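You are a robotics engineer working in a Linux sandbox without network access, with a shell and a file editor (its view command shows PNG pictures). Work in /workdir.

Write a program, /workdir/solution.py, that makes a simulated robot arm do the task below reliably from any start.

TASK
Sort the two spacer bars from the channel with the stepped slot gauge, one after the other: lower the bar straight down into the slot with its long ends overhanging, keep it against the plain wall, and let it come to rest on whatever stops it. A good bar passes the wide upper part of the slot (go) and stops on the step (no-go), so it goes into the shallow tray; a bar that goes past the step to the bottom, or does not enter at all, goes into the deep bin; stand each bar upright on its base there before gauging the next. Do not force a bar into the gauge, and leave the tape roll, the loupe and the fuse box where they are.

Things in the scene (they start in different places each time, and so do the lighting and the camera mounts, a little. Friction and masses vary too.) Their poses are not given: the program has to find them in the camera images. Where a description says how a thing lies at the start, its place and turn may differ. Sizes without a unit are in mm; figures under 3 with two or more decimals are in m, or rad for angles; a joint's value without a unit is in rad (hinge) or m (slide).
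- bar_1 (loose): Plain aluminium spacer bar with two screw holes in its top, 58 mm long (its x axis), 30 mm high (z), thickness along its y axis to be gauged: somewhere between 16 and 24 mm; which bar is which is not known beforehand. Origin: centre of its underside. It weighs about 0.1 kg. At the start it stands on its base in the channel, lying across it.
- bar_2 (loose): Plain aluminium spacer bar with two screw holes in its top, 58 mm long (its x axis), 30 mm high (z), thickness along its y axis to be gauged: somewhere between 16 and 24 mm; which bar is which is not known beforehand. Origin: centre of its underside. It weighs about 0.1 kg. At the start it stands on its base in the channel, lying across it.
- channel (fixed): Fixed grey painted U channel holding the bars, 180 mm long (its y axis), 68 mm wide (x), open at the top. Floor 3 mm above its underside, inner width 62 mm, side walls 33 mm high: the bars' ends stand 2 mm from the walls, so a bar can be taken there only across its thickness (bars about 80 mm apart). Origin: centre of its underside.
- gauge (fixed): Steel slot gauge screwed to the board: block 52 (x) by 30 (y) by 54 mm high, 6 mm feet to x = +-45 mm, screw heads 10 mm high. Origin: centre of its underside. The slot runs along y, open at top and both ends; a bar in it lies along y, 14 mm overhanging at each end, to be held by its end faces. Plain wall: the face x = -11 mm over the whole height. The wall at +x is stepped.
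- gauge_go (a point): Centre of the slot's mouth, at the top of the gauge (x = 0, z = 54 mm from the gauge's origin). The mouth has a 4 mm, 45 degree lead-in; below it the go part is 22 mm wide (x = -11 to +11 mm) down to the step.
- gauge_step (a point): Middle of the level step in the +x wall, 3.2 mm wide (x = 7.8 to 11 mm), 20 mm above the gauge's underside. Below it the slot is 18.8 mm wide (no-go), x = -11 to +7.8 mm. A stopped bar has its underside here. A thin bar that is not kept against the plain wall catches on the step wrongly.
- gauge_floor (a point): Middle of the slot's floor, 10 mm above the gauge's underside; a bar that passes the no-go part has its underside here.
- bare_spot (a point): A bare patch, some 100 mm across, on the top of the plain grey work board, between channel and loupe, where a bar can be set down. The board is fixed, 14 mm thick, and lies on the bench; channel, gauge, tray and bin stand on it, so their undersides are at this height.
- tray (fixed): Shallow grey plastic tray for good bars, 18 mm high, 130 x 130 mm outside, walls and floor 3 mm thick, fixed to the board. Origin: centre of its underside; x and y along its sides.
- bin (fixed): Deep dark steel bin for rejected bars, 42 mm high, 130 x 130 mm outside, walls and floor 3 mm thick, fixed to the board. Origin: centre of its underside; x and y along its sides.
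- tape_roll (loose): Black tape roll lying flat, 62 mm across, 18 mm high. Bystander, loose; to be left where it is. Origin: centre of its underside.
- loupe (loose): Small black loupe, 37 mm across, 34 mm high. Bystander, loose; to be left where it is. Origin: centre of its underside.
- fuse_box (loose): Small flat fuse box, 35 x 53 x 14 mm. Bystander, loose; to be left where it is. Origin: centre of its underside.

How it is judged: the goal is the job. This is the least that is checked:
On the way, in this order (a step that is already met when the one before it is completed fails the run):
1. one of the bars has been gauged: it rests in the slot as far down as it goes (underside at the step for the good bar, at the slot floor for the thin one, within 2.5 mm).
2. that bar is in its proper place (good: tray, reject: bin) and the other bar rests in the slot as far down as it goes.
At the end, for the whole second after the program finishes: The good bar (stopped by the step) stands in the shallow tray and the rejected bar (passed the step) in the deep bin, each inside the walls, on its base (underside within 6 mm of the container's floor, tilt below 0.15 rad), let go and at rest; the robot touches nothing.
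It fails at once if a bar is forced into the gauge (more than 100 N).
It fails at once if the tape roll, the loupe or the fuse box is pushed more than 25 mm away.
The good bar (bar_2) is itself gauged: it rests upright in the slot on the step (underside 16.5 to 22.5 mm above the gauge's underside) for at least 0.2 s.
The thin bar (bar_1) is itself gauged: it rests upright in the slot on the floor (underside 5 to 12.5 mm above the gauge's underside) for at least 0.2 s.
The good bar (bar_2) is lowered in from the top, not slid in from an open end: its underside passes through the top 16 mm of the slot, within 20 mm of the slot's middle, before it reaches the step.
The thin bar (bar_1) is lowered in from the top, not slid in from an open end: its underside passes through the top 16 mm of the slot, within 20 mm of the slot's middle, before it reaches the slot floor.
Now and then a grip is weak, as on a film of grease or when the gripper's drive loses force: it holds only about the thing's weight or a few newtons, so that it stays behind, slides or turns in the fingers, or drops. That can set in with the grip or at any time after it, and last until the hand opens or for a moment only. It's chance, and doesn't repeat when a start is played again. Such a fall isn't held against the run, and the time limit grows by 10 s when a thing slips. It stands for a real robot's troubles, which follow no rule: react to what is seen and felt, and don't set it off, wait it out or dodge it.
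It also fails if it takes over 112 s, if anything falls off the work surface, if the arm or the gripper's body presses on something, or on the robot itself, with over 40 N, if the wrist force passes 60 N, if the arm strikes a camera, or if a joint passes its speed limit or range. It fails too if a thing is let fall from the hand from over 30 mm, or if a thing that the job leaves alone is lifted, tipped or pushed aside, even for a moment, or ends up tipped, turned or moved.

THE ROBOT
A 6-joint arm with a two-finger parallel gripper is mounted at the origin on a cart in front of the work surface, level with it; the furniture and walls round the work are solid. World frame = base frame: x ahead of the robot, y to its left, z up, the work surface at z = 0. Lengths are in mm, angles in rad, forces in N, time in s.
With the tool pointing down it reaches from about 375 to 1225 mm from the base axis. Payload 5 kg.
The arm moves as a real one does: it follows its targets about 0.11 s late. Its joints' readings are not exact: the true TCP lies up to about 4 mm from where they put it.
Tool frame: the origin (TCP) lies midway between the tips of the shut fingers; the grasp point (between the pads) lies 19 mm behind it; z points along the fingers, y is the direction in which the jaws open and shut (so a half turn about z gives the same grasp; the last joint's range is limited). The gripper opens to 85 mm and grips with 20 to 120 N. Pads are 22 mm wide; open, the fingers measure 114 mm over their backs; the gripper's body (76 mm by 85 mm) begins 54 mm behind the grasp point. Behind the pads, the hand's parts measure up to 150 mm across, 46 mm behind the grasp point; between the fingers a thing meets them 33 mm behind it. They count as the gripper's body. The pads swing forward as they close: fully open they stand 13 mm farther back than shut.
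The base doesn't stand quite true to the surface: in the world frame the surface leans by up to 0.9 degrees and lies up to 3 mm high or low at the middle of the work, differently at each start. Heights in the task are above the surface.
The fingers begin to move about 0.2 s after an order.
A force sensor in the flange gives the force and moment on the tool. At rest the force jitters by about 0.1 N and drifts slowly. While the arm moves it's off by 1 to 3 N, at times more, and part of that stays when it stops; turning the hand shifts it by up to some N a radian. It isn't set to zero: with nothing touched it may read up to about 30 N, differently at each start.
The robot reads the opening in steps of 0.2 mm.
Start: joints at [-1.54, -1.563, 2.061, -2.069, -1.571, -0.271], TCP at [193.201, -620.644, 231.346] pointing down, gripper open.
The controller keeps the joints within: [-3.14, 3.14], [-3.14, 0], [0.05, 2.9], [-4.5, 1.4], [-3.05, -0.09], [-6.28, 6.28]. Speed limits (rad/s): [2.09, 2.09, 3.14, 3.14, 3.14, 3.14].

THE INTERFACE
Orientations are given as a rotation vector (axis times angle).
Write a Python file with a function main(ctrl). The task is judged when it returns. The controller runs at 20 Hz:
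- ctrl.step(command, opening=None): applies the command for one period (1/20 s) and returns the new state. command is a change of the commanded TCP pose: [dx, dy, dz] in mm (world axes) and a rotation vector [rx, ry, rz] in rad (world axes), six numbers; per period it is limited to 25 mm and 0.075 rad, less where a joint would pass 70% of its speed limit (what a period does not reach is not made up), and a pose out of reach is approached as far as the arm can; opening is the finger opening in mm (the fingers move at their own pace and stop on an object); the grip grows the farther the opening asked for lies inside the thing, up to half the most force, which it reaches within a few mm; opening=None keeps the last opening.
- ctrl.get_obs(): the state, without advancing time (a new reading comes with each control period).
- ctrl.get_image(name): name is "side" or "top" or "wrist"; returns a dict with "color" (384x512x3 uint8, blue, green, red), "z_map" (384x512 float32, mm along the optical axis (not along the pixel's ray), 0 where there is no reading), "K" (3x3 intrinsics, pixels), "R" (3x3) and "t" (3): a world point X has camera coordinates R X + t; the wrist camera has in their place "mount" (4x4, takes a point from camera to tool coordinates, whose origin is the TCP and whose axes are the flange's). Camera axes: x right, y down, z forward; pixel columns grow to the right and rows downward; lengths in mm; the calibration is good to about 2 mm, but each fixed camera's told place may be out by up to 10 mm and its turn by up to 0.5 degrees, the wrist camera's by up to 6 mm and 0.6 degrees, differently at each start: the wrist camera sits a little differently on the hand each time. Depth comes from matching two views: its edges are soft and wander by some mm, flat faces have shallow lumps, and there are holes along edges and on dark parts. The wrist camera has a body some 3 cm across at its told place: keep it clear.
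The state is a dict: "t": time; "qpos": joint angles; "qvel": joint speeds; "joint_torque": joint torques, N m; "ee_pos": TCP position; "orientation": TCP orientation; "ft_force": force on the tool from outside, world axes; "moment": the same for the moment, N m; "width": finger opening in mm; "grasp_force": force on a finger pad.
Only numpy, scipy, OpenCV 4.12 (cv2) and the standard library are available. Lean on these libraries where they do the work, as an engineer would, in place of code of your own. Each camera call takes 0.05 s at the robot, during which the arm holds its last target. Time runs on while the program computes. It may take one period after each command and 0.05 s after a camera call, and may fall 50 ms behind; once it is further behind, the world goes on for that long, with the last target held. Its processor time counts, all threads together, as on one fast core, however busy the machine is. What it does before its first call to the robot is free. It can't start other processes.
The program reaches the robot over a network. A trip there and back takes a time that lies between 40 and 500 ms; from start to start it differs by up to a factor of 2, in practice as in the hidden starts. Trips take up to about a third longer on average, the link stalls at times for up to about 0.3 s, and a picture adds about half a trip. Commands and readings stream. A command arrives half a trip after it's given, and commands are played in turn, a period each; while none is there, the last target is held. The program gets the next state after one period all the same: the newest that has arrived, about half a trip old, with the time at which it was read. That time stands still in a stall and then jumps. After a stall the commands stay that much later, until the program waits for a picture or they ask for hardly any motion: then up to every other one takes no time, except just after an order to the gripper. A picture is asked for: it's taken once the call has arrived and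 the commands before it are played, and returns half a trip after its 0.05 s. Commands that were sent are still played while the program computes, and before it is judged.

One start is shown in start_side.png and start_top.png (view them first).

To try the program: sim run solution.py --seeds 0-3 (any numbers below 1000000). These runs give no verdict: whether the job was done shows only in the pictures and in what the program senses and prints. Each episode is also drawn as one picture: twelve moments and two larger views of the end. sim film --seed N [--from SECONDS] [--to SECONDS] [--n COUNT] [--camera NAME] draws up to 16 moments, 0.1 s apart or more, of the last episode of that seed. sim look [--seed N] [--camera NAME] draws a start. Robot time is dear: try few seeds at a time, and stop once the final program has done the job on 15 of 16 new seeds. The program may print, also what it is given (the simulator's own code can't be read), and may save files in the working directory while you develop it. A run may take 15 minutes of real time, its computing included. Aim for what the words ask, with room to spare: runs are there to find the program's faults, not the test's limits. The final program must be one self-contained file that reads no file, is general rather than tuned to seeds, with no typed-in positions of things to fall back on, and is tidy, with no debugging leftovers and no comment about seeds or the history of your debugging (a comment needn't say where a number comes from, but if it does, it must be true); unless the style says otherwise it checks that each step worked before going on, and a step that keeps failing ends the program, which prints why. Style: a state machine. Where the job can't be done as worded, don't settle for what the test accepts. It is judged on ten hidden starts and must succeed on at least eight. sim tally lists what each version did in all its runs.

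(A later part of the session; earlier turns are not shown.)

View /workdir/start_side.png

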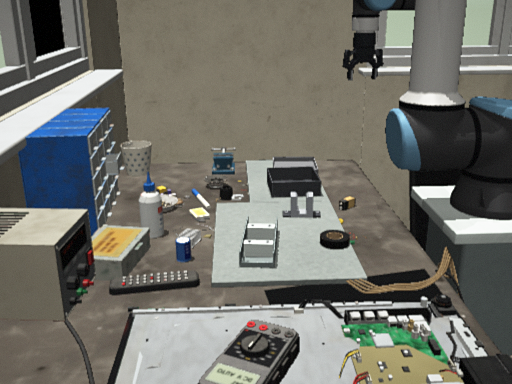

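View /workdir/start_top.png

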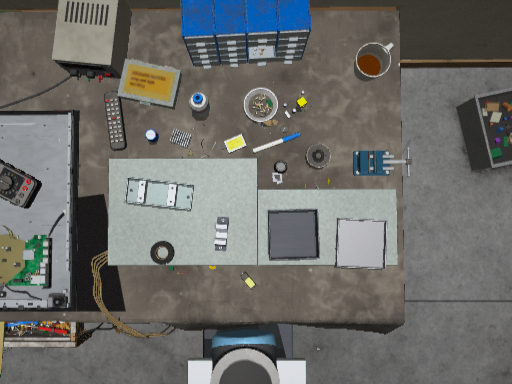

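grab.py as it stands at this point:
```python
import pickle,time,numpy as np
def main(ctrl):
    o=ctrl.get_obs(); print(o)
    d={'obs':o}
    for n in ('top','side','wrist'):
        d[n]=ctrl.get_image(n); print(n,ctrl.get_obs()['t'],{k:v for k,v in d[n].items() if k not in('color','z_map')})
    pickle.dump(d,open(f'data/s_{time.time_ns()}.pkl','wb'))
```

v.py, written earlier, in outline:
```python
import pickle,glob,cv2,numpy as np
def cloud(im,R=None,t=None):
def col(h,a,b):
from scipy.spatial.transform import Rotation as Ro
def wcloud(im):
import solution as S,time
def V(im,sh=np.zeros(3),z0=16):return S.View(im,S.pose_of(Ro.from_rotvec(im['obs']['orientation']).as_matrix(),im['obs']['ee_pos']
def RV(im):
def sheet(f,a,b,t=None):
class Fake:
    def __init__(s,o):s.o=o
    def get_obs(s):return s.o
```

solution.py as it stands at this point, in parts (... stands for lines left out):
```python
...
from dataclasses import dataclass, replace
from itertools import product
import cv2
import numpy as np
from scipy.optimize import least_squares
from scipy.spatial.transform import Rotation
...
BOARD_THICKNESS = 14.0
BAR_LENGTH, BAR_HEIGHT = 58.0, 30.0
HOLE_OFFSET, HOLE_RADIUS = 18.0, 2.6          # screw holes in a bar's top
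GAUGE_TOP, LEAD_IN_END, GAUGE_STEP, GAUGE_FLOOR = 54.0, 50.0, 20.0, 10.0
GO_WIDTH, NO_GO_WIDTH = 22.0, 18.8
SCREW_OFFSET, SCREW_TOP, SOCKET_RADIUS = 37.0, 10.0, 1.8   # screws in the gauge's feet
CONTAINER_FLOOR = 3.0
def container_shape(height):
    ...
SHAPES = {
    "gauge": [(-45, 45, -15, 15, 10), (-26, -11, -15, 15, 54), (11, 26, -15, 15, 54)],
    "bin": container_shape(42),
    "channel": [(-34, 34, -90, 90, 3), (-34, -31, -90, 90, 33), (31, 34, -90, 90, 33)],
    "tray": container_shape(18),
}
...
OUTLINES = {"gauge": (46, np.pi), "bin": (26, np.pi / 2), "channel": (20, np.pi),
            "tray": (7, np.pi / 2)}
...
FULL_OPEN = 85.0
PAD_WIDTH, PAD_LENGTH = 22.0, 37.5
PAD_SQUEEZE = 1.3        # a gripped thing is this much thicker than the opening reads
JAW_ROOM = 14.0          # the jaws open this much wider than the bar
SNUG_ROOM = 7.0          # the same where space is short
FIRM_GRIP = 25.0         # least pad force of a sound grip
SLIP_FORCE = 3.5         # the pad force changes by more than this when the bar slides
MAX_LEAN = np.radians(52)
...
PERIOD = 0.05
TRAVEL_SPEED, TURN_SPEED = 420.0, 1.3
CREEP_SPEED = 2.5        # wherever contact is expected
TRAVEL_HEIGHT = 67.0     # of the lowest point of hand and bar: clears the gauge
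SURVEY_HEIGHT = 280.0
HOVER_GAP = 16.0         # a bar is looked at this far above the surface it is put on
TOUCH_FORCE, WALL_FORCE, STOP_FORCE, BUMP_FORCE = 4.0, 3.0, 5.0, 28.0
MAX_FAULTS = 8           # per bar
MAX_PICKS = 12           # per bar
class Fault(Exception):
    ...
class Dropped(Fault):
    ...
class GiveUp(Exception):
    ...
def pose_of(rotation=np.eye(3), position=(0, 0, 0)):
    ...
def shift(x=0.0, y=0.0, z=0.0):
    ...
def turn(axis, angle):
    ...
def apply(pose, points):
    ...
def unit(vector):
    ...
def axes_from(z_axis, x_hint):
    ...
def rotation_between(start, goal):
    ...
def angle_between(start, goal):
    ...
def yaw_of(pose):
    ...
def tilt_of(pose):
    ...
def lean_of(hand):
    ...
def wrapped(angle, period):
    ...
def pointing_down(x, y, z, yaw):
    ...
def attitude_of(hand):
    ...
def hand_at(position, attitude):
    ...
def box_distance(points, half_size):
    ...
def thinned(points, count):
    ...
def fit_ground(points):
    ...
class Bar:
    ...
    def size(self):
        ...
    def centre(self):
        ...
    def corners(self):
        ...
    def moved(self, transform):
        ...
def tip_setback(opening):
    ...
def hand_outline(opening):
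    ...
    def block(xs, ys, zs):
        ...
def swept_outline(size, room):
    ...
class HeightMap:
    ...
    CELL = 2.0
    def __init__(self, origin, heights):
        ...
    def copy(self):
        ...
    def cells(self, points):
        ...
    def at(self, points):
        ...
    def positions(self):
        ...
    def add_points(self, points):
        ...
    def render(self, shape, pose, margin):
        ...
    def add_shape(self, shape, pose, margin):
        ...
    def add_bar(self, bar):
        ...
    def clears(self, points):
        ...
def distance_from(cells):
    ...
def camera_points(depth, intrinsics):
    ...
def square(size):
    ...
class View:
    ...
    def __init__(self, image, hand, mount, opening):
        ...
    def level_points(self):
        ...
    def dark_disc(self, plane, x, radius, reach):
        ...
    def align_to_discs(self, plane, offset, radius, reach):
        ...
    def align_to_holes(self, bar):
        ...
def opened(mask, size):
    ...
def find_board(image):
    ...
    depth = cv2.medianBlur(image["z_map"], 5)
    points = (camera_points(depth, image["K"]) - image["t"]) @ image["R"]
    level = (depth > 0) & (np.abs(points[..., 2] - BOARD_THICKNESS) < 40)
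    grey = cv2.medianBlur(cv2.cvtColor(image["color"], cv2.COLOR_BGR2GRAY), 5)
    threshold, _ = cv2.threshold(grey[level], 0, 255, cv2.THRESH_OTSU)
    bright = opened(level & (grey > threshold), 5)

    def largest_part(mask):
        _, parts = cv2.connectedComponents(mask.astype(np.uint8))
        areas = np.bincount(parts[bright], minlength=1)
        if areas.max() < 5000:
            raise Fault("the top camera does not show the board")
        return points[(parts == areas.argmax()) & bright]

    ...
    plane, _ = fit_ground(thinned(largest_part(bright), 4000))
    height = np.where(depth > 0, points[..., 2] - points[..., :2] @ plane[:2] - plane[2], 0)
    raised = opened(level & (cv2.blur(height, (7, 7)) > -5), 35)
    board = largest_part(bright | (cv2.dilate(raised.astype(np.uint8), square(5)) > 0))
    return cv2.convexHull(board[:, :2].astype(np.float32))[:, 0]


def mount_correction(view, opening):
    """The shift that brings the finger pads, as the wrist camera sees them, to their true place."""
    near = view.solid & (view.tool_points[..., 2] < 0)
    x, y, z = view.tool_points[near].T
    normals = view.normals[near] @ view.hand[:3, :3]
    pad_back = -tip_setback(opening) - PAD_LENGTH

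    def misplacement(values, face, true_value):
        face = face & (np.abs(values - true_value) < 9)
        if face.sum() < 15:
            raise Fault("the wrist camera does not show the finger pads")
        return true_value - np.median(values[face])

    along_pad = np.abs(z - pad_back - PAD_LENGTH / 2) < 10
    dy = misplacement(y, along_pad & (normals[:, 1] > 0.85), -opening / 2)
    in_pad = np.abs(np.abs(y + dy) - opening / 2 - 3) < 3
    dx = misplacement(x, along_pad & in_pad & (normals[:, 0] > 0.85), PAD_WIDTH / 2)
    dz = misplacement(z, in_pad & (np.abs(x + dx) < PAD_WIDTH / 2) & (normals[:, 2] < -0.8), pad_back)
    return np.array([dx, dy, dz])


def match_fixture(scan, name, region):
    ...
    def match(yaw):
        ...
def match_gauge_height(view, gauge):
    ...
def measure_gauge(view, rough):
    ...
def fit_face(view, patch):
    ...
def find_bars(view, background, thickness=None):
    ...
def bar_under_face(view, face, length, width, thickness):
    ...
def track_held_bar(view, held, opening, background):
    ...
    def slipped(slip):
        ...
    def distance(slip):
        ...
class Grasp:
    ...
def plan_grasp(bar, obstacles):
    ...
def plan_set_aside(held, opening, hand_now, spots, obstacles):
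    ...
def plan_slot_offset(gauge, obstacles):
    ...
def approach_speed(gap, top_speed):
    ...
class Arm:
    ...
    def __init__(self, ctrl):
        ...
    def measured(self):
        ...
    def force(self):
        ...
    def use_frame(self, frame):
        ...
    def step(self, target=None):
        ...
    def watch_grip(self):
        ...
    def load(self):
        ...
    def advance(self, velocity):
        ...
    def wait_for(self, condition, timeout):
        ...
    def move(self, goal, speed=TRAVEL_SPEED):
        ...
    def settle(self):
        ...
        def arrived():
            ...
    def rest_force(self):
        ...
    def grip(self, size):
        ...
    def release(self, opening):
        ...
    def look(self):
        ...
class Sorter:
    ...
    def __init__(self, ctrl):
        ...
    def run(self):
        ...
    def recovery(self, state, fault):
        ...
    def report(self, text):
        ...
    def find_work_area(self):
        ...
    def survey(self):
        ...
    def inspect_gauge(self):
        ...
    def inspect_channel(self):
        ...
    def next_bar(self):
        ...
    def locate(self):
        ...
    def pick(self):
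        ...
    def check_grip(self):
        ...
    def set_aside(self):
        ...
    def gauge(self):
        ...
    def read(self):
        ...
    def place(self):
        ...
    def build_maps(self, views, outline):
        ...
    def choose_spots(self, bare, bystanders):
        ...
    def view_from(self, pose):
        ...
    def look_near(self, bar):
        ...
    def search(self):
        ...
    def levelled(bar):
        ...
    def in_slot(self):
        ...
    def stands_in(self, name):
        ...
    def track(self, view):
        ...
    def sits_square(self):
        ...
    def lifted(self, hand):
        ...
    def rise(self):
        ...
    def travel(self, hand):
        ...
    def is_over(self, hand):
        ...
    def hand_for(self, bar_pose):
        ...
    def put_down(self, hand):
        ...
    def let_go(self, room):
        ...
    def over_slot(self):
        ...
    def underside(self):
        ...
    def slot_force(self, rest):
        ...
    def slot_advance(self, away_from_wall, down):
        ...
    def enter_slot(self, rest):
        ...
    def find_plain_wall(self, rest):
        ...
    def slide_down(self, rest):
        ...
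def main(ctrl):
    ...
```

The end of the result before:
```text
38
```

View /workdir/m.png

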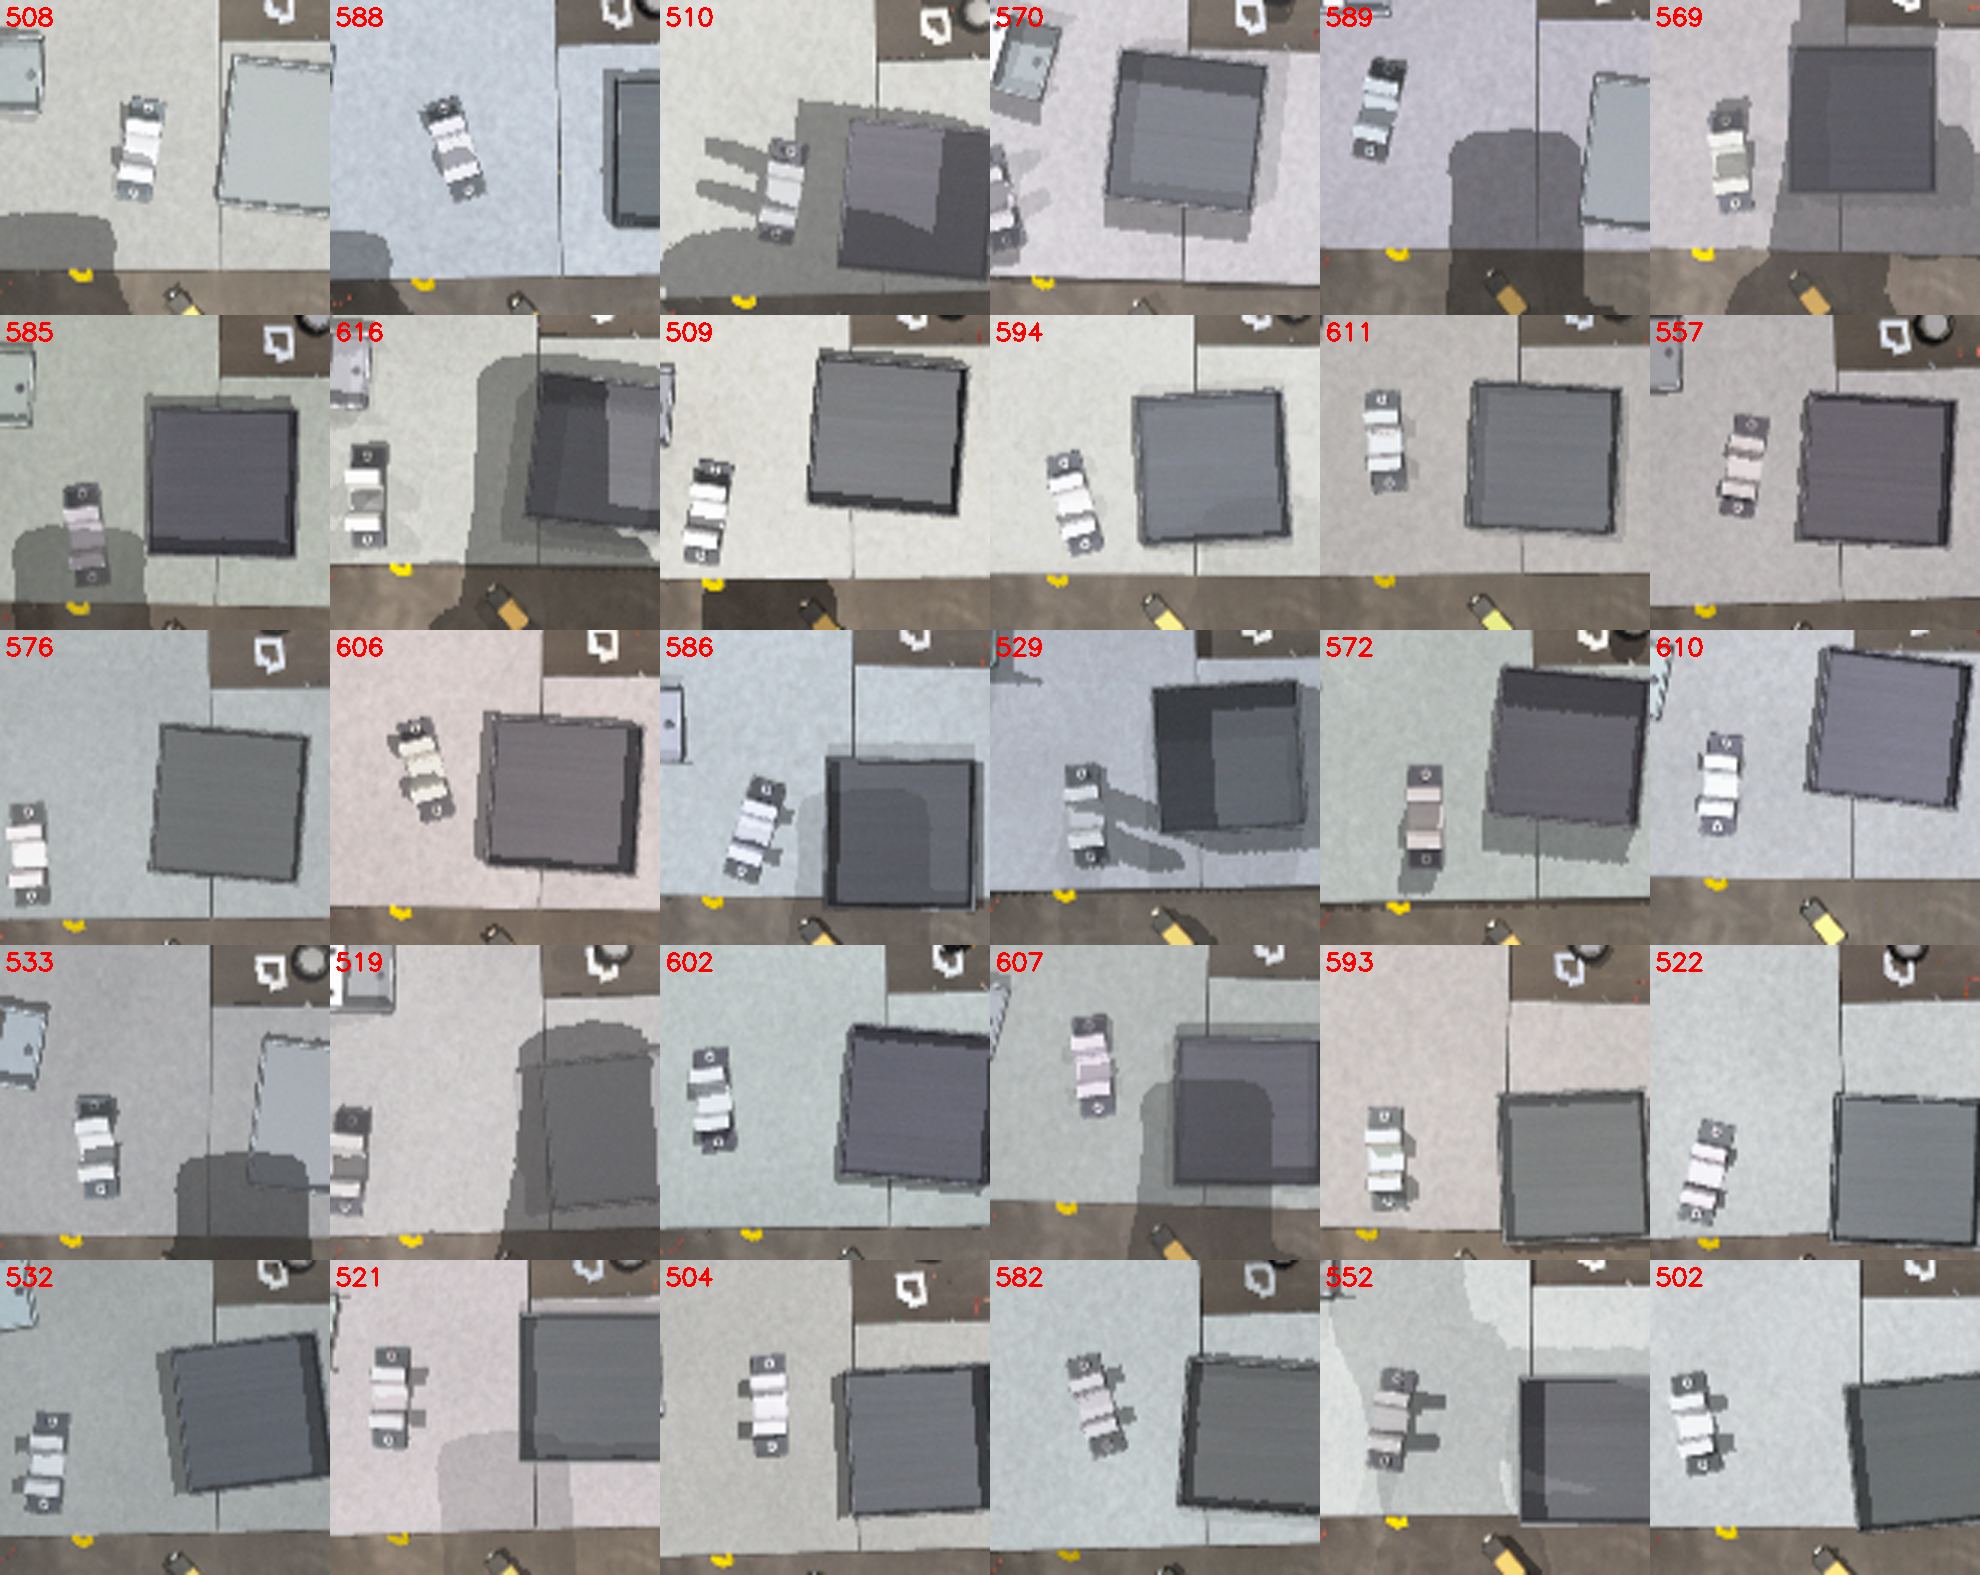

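```bash
cd /workdir; python3 -c "
import cv2,numpy as np
R=[]
for k,f in enumerate(open('looks.txt').read().split()):
    im=cv2.imread(f);g=cv2.cvtColor(im,6)[190:255,115:390].astype('f');b=np.percentile(g,85)
    R.append((-(g<.75*b).mean(),k+500,im[120:300,60:440]))
R.sort(key=lambda r:r[0])
O=[cv2.putText(c.copy(),str(s),(5,25),0,.8,(0,0,255),2) for x,s,c in R[:16]]
cv2.imwrite('m.png',np.vstack([np.hstack(O[i:i+4]) for i in range(0,16,4)]))"
```

View /workdir/m.png

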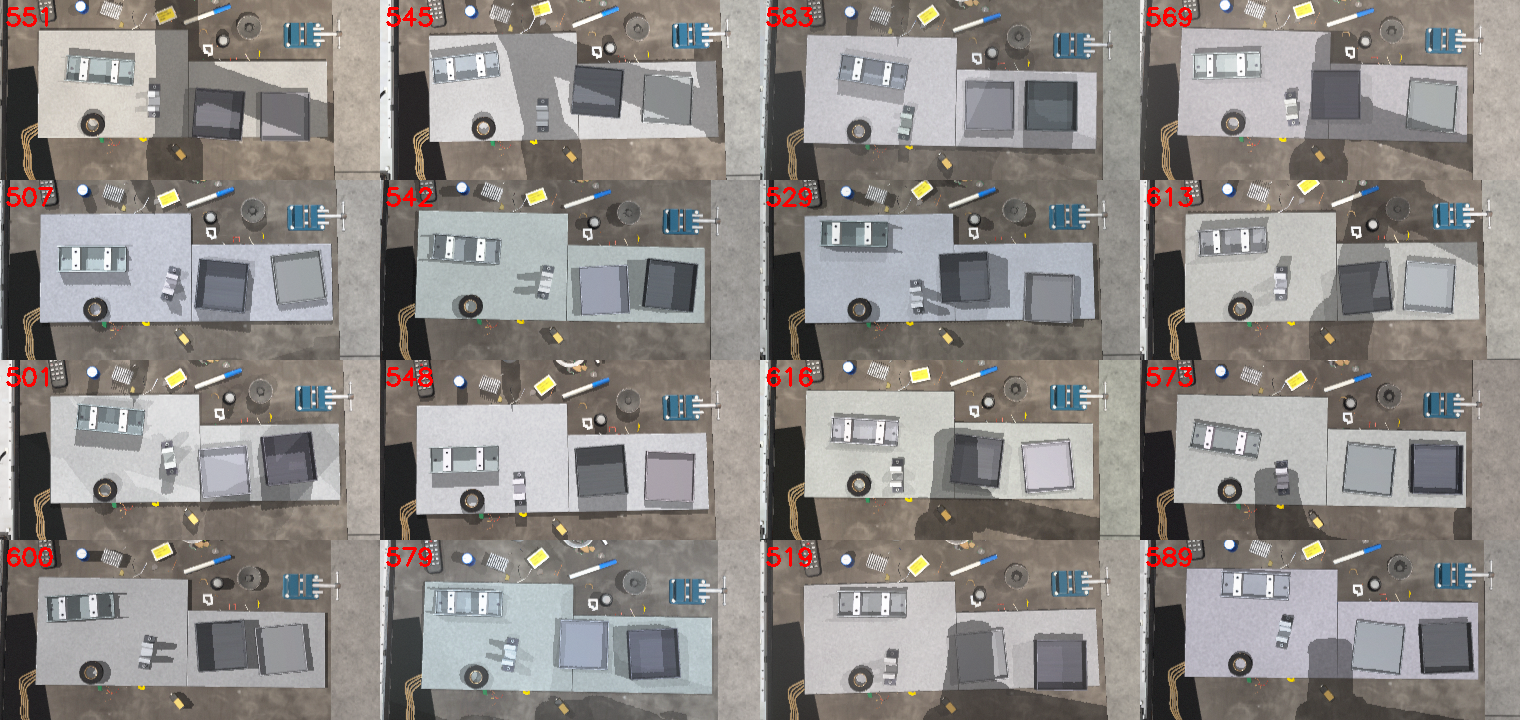

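```bash
cd /workdir; cat > grab.py <<'E'
import pickle,time
def main(ctrl):
    pickle.dump({'top':ctrl.get_image('top')},open(f'data/s_{time.time_ns()}.pkl','wb'))
E
for s in 551 545 569; do sim run grab.py --seeds $s-$s | head -1; done; cat > t5.py <<'E'
from v import *
T=[pickle.load(open(f,'rb'))['top'] for f in sorted(glob.glob('data/s_*'))][::-1]+[pickle.load(open(f,'rb'))['ims'][0] for f in sorted(glob.glob('data/r_*'))]
O=[]
for im in T:
  try:
    ol=S.find_board(im);print(ol.min(0).round(),ol.max(0).round())
  except S.Fault as e:print(e);ol=np.zeros((3,2))
  P=(np.c_[ol,np.full(len(ol),14)]@im['R'].T+im['t'])@im['K'].T
  c=im['color'].copy();cv2.polylines(c,[(P[:,:2]/P[:,2:]).astype('i')],True,(0,0,255),2);O.append(c[60:330,:430])
O=O[:24]
while len(O)%4:O.append(O[0]*0)
cv2.imwrite('m.png',np.vstack([np.hstack(O[i:i+4]) for i in range(0,len(O),4)]))
E
python3 t5.py | head -4
```

```text
seed 551: ran (1.69 s)
seed 545: ran (1.57 s)
seed 569: ran (1.63 s)
[ 409. -410.] [706. 371.]
[ 414. -372.] [704. 373.]
[ 403. -414.] [700. 370.]
[ 391. -395.] [690. 389.]
```

```bash
cd /workdir; python3 - <<'E'
s=open('solution.py').read()
i=s.index("\n    def largest_part");j=s.index("def mount_correction")
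s=s[:i]+'''    count, parts = cv2.connectedComponents(bright.astype(np.uint8))
    patches = [points[parts == index] for index in range(1, count) if np.sum(parts == index) > 3000]
    if not patches:
        raise Fault("the top camera does not show the board")

    # The lowest large bright patch is on the board.  Its height shows the board's dark parts too.
    plane, _ = fit_ground(thinned(min(patches, key=lambda patch: np.median(patch[:, 2])), 4000))
    height = np.where(depth > 0, points[..., 2] - points[..., :2] @ plane[:2] - plane[2], 0)
    raised = opened(level & (cv2.blur(height, (7, 7)) > -5), 35)
    _, parts = cv2.connectedComponents((bright | raised).astype(np.uint8))
    board = points[parts == np.bincount(parts[parts > 0]).argmax()]
    return cv2.convexHull(board[:, :2].astype(np.float32))[:, 0]


'''+s[j:]
open('solution.py','w').write(s)
E
python3 t5.py
```

View /workdir/m.png

```text
[ 409. -410.] [707. 371.]
[ 414. -372.] [704. 373.]
[ 403. -109.] [700. 370.]
[ 391. -395.] [690. 389.]
[ 404. -402.] [704. 378.]
[ 401. -417.] [699. 370.]
[ 391. -413.] [697. 373.]
[ 389. -402.] [690. 380.]
[ 402. -404.] [695. 371.]
[ 400. -408.] [699. 376.]
[ 393. -411.] [697. 371.]
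[ 398. -407.] [698. 382.]
[ 410. -401.] [710. 378.]
[ 410. -401.] [710. 378.]
[ 387. -409.] [689. 377.]
[ 401. -399.] [698. 384.]
[ 400. -401.] [695. 380.]
[ 403. -402.] [706. 382.]
[ 398. -398.] [692. 382.]
[ 395. -414.] [691. 368.]
[ 388. -401.] [687. 382.]
[ 402. -401.] [702. 388.]
[ 407. -395.] [703. 386.]
[ 410. -392.] [710. 391.]
[ 410. -392.] [710. 391.]
```

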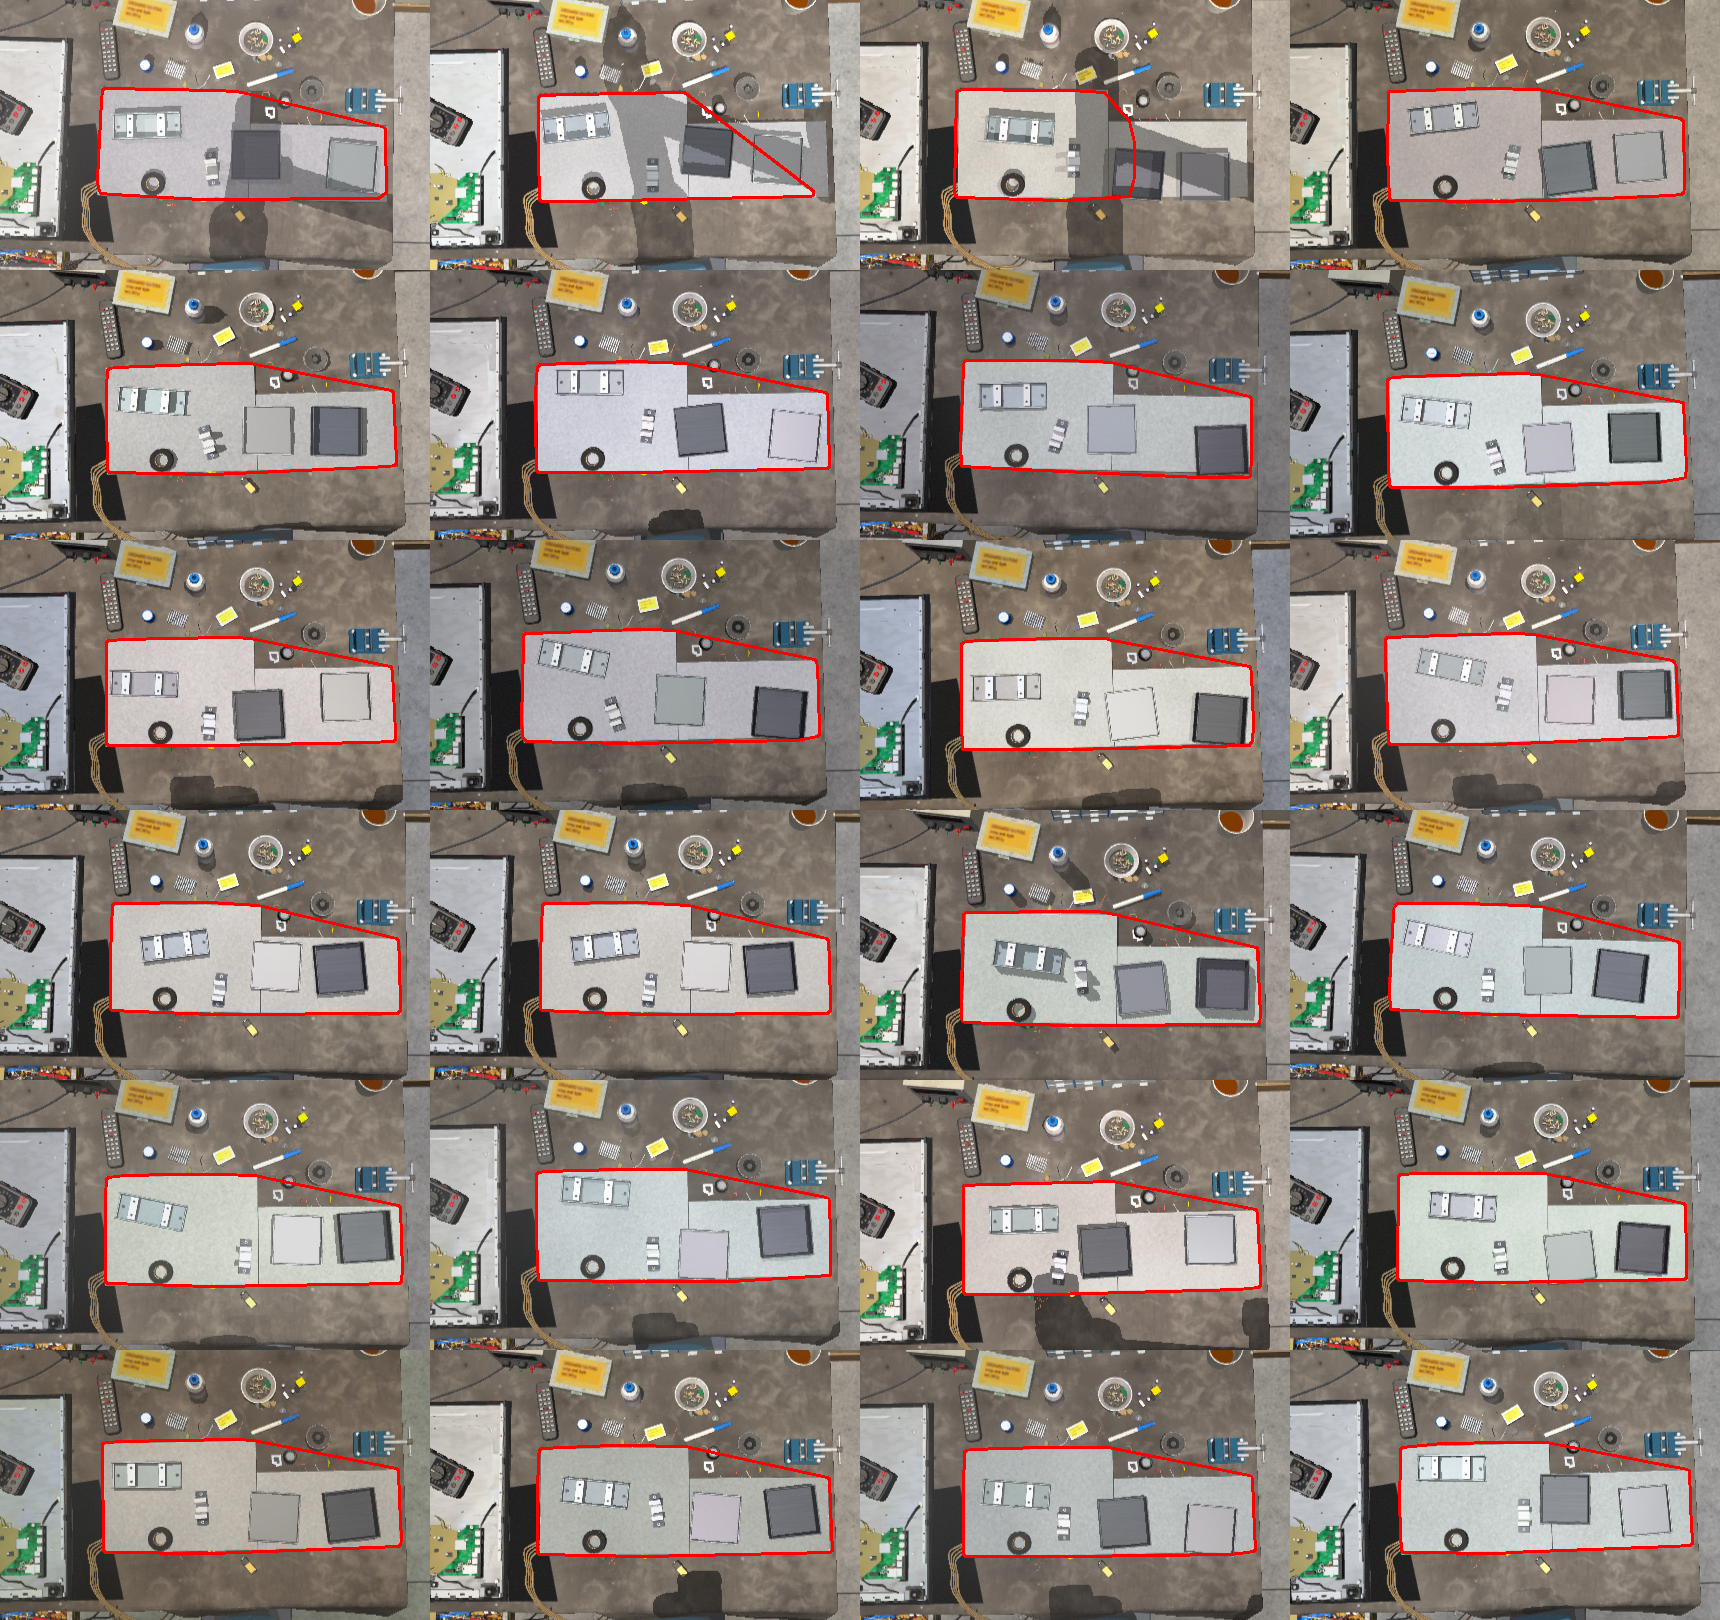

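```bash
cd /workdir; python3 - <<'E'
s=open('solution.py').read()
i=s.index("    count, parts = cv2.connectedComponents(bright");j=s.index("def mount_correction")
s=s[:i]+'''    if np.sum(level & ~bright) < 5000:
        raise Fault("the top camera does not show the bench")

    # The board is brighter than the bench and stands above it; the height also shows it in shadow.
    plane, _ = fit_ground(thinned(points[level & ~bright], 20000))
    height = np.where(depth > 0, points[..., 2] - points[..., :2] @ plane[:2] - plane[2], BOARD_THICKNESS)
    raised = opened(level & (cv2.blur(height, (9, 9)) > 0.4 * BOARD_THICKNESS), 29)
    _, parts = cv2.connectedComponents((bright | raised).astype(np.uint8))
    areas = np.bincount(parts[parts > 0], minlength=1)
    if areas.max() < 5000:
        raise Fault("the top camera does not show the board")
    return cv2.convexHull(points[parts == areas.argmax()][:, :2].astype(np.float32))[:, 0]


'''+s[j:]
open('solution.py','w').write(s)
E
python3 t5.py; echo; sed 's/  try:/  im["color"]=im["color"].copy();im["color"][:,200:410]\/\/=2\n  try:/' t5.py > t6.py; python3 t6.py
```

```text
[ 409. -410.] [708. 371.]
[ 414. -406.] [705. 373.]
[ 392. -416.] [700. 370.]
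[ 391. -397.] [692. 395.]
[ 404. -410.] [706. 378.]
[ 401. -421.] [699. 367.]
[ 389. -413.] [697. 373.]
[ 389. -402.] [692. 380.]
[ 402. -404.] [695. 371.]
[ 398. -408.] [699. 376.]
[ 392. -420.] [699. 371.]
[ 398. -411.] [698. 382.]
[ 410. -407.] [710. 378.]
[ 410. -407.] [710. 378.]
[ 387. -409.] [691. 379.]
[ 401. -402.] [698. 384.]
[ 400. -408.] [695. 380.]
[ 400. -402.] [706. 382.]
[ 394. -398.] [692. 385.]
[ 390. -414.] [691. 368.]
[ 388. -409.] [687. 382.]
[ 402. -409.] [702. 388.]
[ 404. -405.] [703. 386.]
[ 410. -392.] [709. 391.]
[ 410. -392.] [709. 391.]

[ 411. -398.] [818. 373.]
[ 414. -406.] [705. 373.]
[ 395. -413.] [805. 373.]
[ 392. -395.] [767. 393.]
[ 413. -392.] [705. 380.]
[ 404. -419.] [697. 369.]
[ 389. -413.] [803. 374.]
[ 389. -395.] [794. 380.]
[ 404. -396.] [803. 371.]
[ 406. -168.] [701. 376.]
[ 392. -420.] [800. 373.]
[ 400. -411.] [721. 385.]
[ 416. -407.] [815. 381.]
[ 416. -407.] [815. 381.]
[ 391. -403.] [691. 377.]
[290. 469.] [832. 670.]
[ 401. -394.] [807. 382.]
[ 400. -398.] [712. 383.]
[ 397. -389.] [695. 385.]
[ 390. -358.] [795. 369.]
[ 396. -158.] [712. 384.]
[ 408. -397.] [775. 389.]
[ 407. -386.] [775. 391.]
[ 415. -381.] [814. 393.]
[ 415. -381.] [814. 393.]
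```

```bash
cd /workdir; awk 'length>110' solution.py; sim run solution.py --seeds 551-551; sim run solution.py --seeds 200-207
```

```text
seed 551: ran (88.99 s, 0.36 s of it while the program computed)
  peaks (forces smoothed over 0.04 s; joint_speed as a share of its limit): {'wrist_N': 26.27, 'joint_speed': 0.42}
  printed:
    [ 39.3 s] the bar rests on the floor (underside at 10.2 mm): to the bin
    [ 49.2 s] the bar stands in the bin
    [ 77.5 s] the bar rests on the step (underside at 19.9 mm): to the tray
    [ 87.6 s] the bar stands in the tray
    [ 87.6 s] both bars are sorted
seed 551 drawn, picture: /workdir/pics/film_36_551.png
1 run
seed 200: ran (89.75 s, 0.3 s of it while the program computed)
  peaks (forces smoothed over 0.04 s; joint_speed as a share of its limit): {'wrist_N': 23.13, 'joint_speed': 0.51}
  printed:
    [ 39.4 s] the bar rests on the floor (underside at 9.3 mm): to the bin
    [ 49.7 s] the bar stands in the bin
    [ 78.4 s] the bar rests on the step (underside at 18.9 mm): to the tray
    [ 88.3 s] the bar stands in the tray
    [ 88.3 s] both bars are sorted
seed 201: ran (86.13 s, 0.36 s of it while the program computed)
  peaks (forces smoothed over 0.04 s; joint_speed as a share of its limit): {'wrist_N': 22.71, 'joint_speed': 0.52}
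  printed:
    [ 37.7 s] the bar rests on the floor (underside at 9.6 mm): to the bin
    [ 47.2 s] the bar stands in the bin
    [ 74.5 s] the bar rests on the step (underside at 19.2 mm): to the tray
    [ 84.7 s] the bar stands in the tray
    [ 84.7 s] both bars are sorted
seed 202: ran (82.21 s, 0.28 s of it while the program computed)
  peaks (forces smoothed over 0.04 s; joint_speed as a share of its limit): {'wrist_N': 20.48, 'joint_speed': 0.5}
  printed:
    [ 22.7 s] gauge: the bar slips in the fingers
    [ 33.5 s] the bar rests on the step (underside at 19.3 mm): to the tray
    [ 42.8 s] the bar stands in the tray
    [ 71.9 s] the bar rests on the floor (underside at 9.7 mm): to the bin
    [ 80.8 s] the bar stands in the bin
    [ 80.8 s] both bars are sorted
seed 203: ran (92.6 s, 0.43 s of it while the program computed)
  peaks (forces smoothed over 0.04 s; joint_speed as a share of its limit): {'wrist_N': 23.85, 'joint_speed': 0.41}
  printed:
    [ 40.6 s] the bar rests on the floor (underside at 9.7 mm): to the bin
    [ 51.0 s] the bar stands in the bin
    [ 80.4 s] the bar rests on the step (underside at 19.3 mm): to the tray
    [ 91.2 s] the bar stands in the tray
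    [ 91.2 s] both bars are sorted
seed 204: ran (94.41 s, 0.28 s of it while the program computed)
  peaks (forces smoothed over 0.04 s; joint_speed as a share of its limit): {'wrist_N': 22.71, 'joint_speed': 0.4}
  printed:
    [ 38.2 s] the bar rests on the floor (underside at 10.0 mm): to the bin
    [ 40.2 s] pick: the bar has left the fingers
    [ 51.4 s] the bar stands in the bin
    [ 71.4 s] gauge: the bar slips in the fingers
    [ 71.9 s] gauge: the bar slips in the fingers
    [ 83.1 s] the bar rests on the step (underside at 19.6 mm): to the tray
    [ 93.0 s] the bar stands in the tray
    [ 93.0 s] both bars are sorted
seed 205: ran (83.88 s, 0.37 s of it while the program computed)
  peaks (forces smoothed over 0.04 s; joint_speed as a share of its limit): {'wrist_N': 18.21, 'joint_speed': 0.51}
  printed:
    [ 35.3 s] the bar rests on the floor (underside at 9.7 mm): to the bin
    [ 44.1 s] the bar stands in the bin
    [ 59.4 s] pick: the bar has left the fingers
    [ 73.2 s] the bar rests on the step (underside at 19.2 mm): to the tray
    [ 82.5 s] the bar stands in the tray
    [ 82.5 s] both bars are sorted
seed 206: ran (87.98 s, 0.29 s of it while the program computed)
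  peaks (forces smoothed over 0.04 s; joint_speed as a share of its limit): {'wrist_N': 21.98, 'joint_speed': 0.4}
  printed:
    [ 35.7 s] the bar rests on the step (underside at 19.5 mm): to the tray
    [ 45.7 s] the bar stands in the tray
    [ 76.8 s] the bar rests on the floor (underside at 10.0 mm): to the bin
    [ 86.6 s] the bar stands in the bin
    [ 86.6 s] both bars are sorted
seed 207: ran (85.49 s, 0.33 s of it while the program computed)
  peaks (forces smoothed over 0.04 s; joint_speed as a share of its limit): {'wrist_N': 18.1, 'joint_speed': 0.52}
  printed:
    [ 34.8 s] the bar rests on the step (underside at 19.4 mm): to the tray
    [ 44.1 s] the bar stands in the tray
    [ 74.5 s] the bar rests on the floor (underside at 9.9 mm): to the bin
    [ 84.1 s] the bar stands in the bin
    [ 84.1 s] both bars are sorted
seed 200 drawn, picture: /workdir/pics/film_44_200.png
seed 201 drawn, picture: /workdir/pics/film_44_201.png
seed 202 drawn, picture: /workdir/pics/film_44_202.png
seed 203 drawn, picture: /workdir/pics/film_44_203.png
seed 204 drawn, picture: /workdir/pics/film_44_204.png
seed 205 drawn, picture: /workdir/pics/film_44_205.png
seed 206 drawn, picture: /workdir/pics/film_44_206.png
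seed 207 drawn, picture: /workdir/pics/film_44_207.png
8 run
```

```bash
cd /workdir; sim run solution.py --seeds 208-215 | grep -v drawn; sim tally; python3 -c "
import cv2,numpy as np,glob,os
O=[]
for s in range(200,216):
    im=cv2.imread(max(glob.glob(f'pics/film_*_{s}.png'),key=os.path.getmtime))
    O.append(cv2.putText(np.hstack([cv2.resize(im[675:,:600],(293,220)),im[800:1020,720:1110]]),str(s),(5,25),0,.8,(0,255,255),2))
O+=[O[0]*0]*2
cv2.imwrite('m.png',np.vstack([np.hstack(O[i:i+3]) for i in range(0,18,3)]))"
```

View /workdir/m.png

```text
seed 208: ran (86.69 s, 0.37 s of it while the program computed)
  peaks (forces smoothed over 0.04 s; joint_speed as a share of its limit): {'wrist_N': 19.21, 'joint_speed': 0.4}
  printed:
    [ 35.6 s] the bar rests on the step (underside at 19.5 mm): to the tray
    [ 45.4 s] the bar stands in the tray
    [ 75.9 s] the bar rests on the floor (underside at 10.0 mm): to the bin
    [ 85.3 s] the bar stands in the bin
    [ 85.3 s] both bars are sorted
seed 209: ran (87.2 s, 0.31 s of it while the program computed)
  peaks (forces smoothed over 0.04 s; joint_speed as a share of its limit): {'wrist_N': 21.2, 'joint_speed': 0.4}
  printed:
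    [ 35.6 s] the bar rests on the step (underside at 19.5 mm): to the tray
    [ 45.0 s] the bar stands in the tray
    [ 75.7 s] the bar rests on the floor (underside at 10.0 mm): to the bin
    [ 85.8 s] the bar stands in the bin
    [ 85.8 s] both bars are sorted
seed 210: ran (92.02 s, 0.3 s of it while the program computed)
  peaks (forces smoothed over 0.04 s; joint_speed as a share of its limit): {'wrist_N': 25.17, 'joint_speed': 0.4}
  printed:
    [ 37.2 s] the bar rests on the step (underside at 19.0 mm): to the tray
    [ 47.8 s] the bar stands in the tray
    [ 80.4 s] the bar rests on the floor (underside at 9.4 mm): to the bin
    [ 90.6 s] the bar stands in the bin
    [ 90.6 s] both bars are sorted
seed 211: ran (82.23 s, 0.28 s of it while the program computed)
  peaks (forces smoothed over 0.04 s; joint_speed as a share of its limit): {'wrist_N': 21.37, 'joint_speed': 0.4}
  printed:
    [ 36.2 s] the bar rests on the floor (underside at 10.0 mm): to the bin
    [ 45.8 s] the bar stands in the bin
    [ 72.1 s] the bar rests on the step (underside at 19.5 mm): to the tray
    [ 80.9 s] the bar stands in the tray
    [ 80.9 s] both bars are sorted
seed 212: ran (88.8 s, 0.32 s of it while the program computed)
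  peaks (forces smoothed over 0.04 s; joint_speed as a share of its limit): {'wrist_N': 26.03, 'joint_speed': 0.51}
  printed:
    [ 36.0 s] the bar rests on the step (underside at 19.4 mm): to the tray
    [ 46.4 s] the bar stands in the tray
    [ 77.5 s] the bar rests on the floor (underside at 9.9 mm): to the bin
    [ 87.4 s] the bar stands in the bin
    [ 87.4 s] both bars are sorted
seed 213: ran (83.88 s, 0.29 s of it while the program computed)
  peaks (forces smoothed over 0.04 s; joint_speed as a share of its limit): {'wrist_N': 20.35, 'joint_speed': 0.5}
  printed:
    [ 36.7 s] the bar rests on the floor (underside at 9.6 mm): to the bin
    [ 46.0 s] the bar stands in the bin
    [ 72.9 s] the bar rests on the step (underside at 19.1 mm): to the tray
    [ 82.5 s] the bar stands in the tray
    [ 82.5 s] both bars are sorted
seed 214: ran (92.46 s, 0.28 s of it while the program computed)
  peaks (forces smoothed over 0.04 s; joint_speed as a share of its limit): {'wrist_N': 21.79, 'joint_speed': 0.5}
  printed:
    [ 33.8 s] the bar rests on the step (underside at 19.6 mm): to the tray
    [ 42.9 s] the bar stands in the tray
    [ 59.0 s] the grip is weak
    [ 63.6 s] the surface is not felt where it is seen
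    [ 81.6 s] the bar rests on the floor (underside at 10.0 mm): to the bin
    [ 91.1 s] the bar stands in the bin
    [ 91.1 s] both bars are sorted
seed 215: ran (82.65 s, 0.29 s of it while the program computed)
  peaks (forces smoothed over 0.04 s; joint_speed as a share of its limit): {'wrist_N': 20.83, 'joint_speed': 0.4}
  printed:
    [ 36.4 s] the bar rests on the floor (underside at 9.9 mm): to the bin
    [ 45.9 s] the bar stands in the bin
    [ 72.4 s] the bar rests on the step (underside at 19.6 mm): to the tray
    [ 81.3 s] the bar stands in the tray
    [ 81.3 s] both bars are sorted
8 run
version 1, grab.py: 1 runs, on seeds 1; peak wrist force 0 N, highest fall 0 mm, largest shift of a thing to be left alone 0 mm
version 2, grab2.py: 1 runs, on seeds 1; peak wrist force 3 N, highest fall 0 mm, largest shift of a thing to be left alone 0 mm
version 3, grab3.py: 1 runs, on seeds 1; peak wrist force 45 N, highest fall 0 mm, largest shift of a thing to be left alone 0 mm
version 4, dev.py: 7 runs, on seeds 2-8; peak wrist force 61 N, highest fall 35 mm, largest shift of a thing to be left alone 0 mm
version 5, dev_topple.py: 2 runs, on seeds 9-10; peak wrist force 22 N, highest fall 0 mm, largest shift of a thing to be left alone 0 mm
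version 6, dev_topple.py: 1 runs, on seeds 9; peak wrist force 21 N, highest fall 0 mm, largest shift of a thing to be left alone 0 mm
version 7, dev_topple2.py: 1 runs, on seeds 11; peak wrist force 22 N, highest fall 0 mm, largest shift of a thing to be left alone 0 mm
version 8, dev.py: 10 runs, on seeds 12-19,105; peak wrist force 67 N, highest fall 0 mm, largest shift of a thing to be left alone 0 mm
version 9, solution.py: 8 runs, on seeds 100-107; peak wrist force 68 N, highest fall 0 mm, largest shift of a thing to be left alone 0 mm
version 10, grab.py: 3 runs, on seeds 545,551,569; peak wrist force 0 N, highest fall 0 mm, largest shift of a thing to be left alone 0 mm
version 11, solution.py as it stands: 17 runs, on seeds 200-215,551; peak wrist force 26 N, highest fall 0 mm, largest shift of a thing to be left alone 0 mm
```

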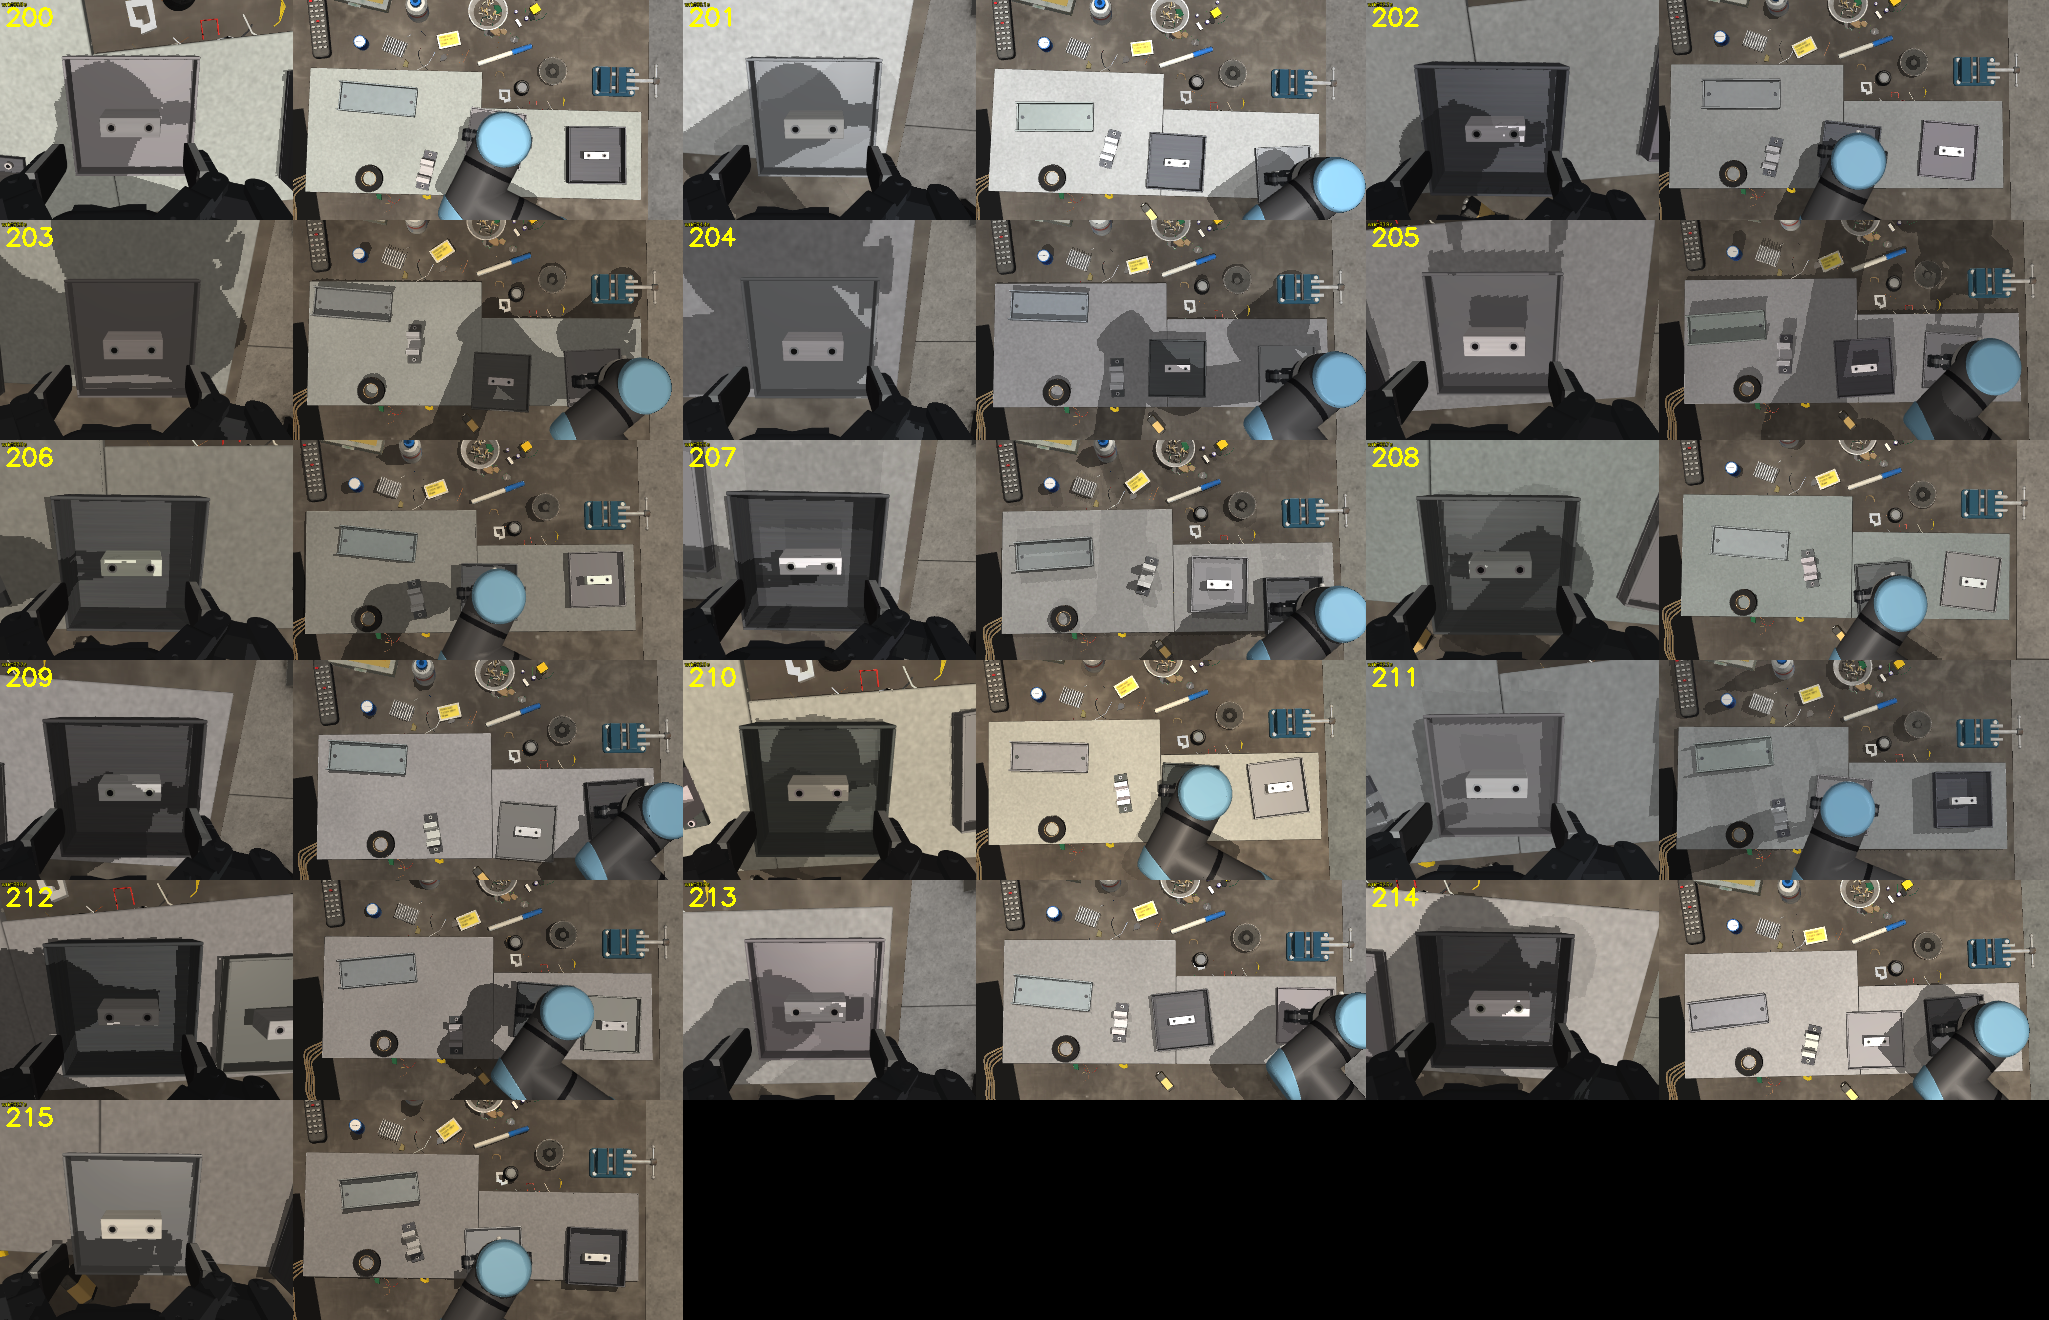

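```bash
cd /workdir; mkdir -p dev && mv dev.py dev_*.py grab*.py t[0-9].py v.py lg.py m*.png looks.txt data dev/; rm -rf __pycache__; ls; grep -niE "seed|debug|open\(|pickle" solution.py; sim tally | tail -1
```

```text
dev
pics
solution.py
start_side.png
start_top.png
version 11, solution.py as it stands: 17 runs, on seeds 200-215,551; peak wrist force 26 N, highest fall 0 mm, largest shift of a thing to be left alone 0 mm
```

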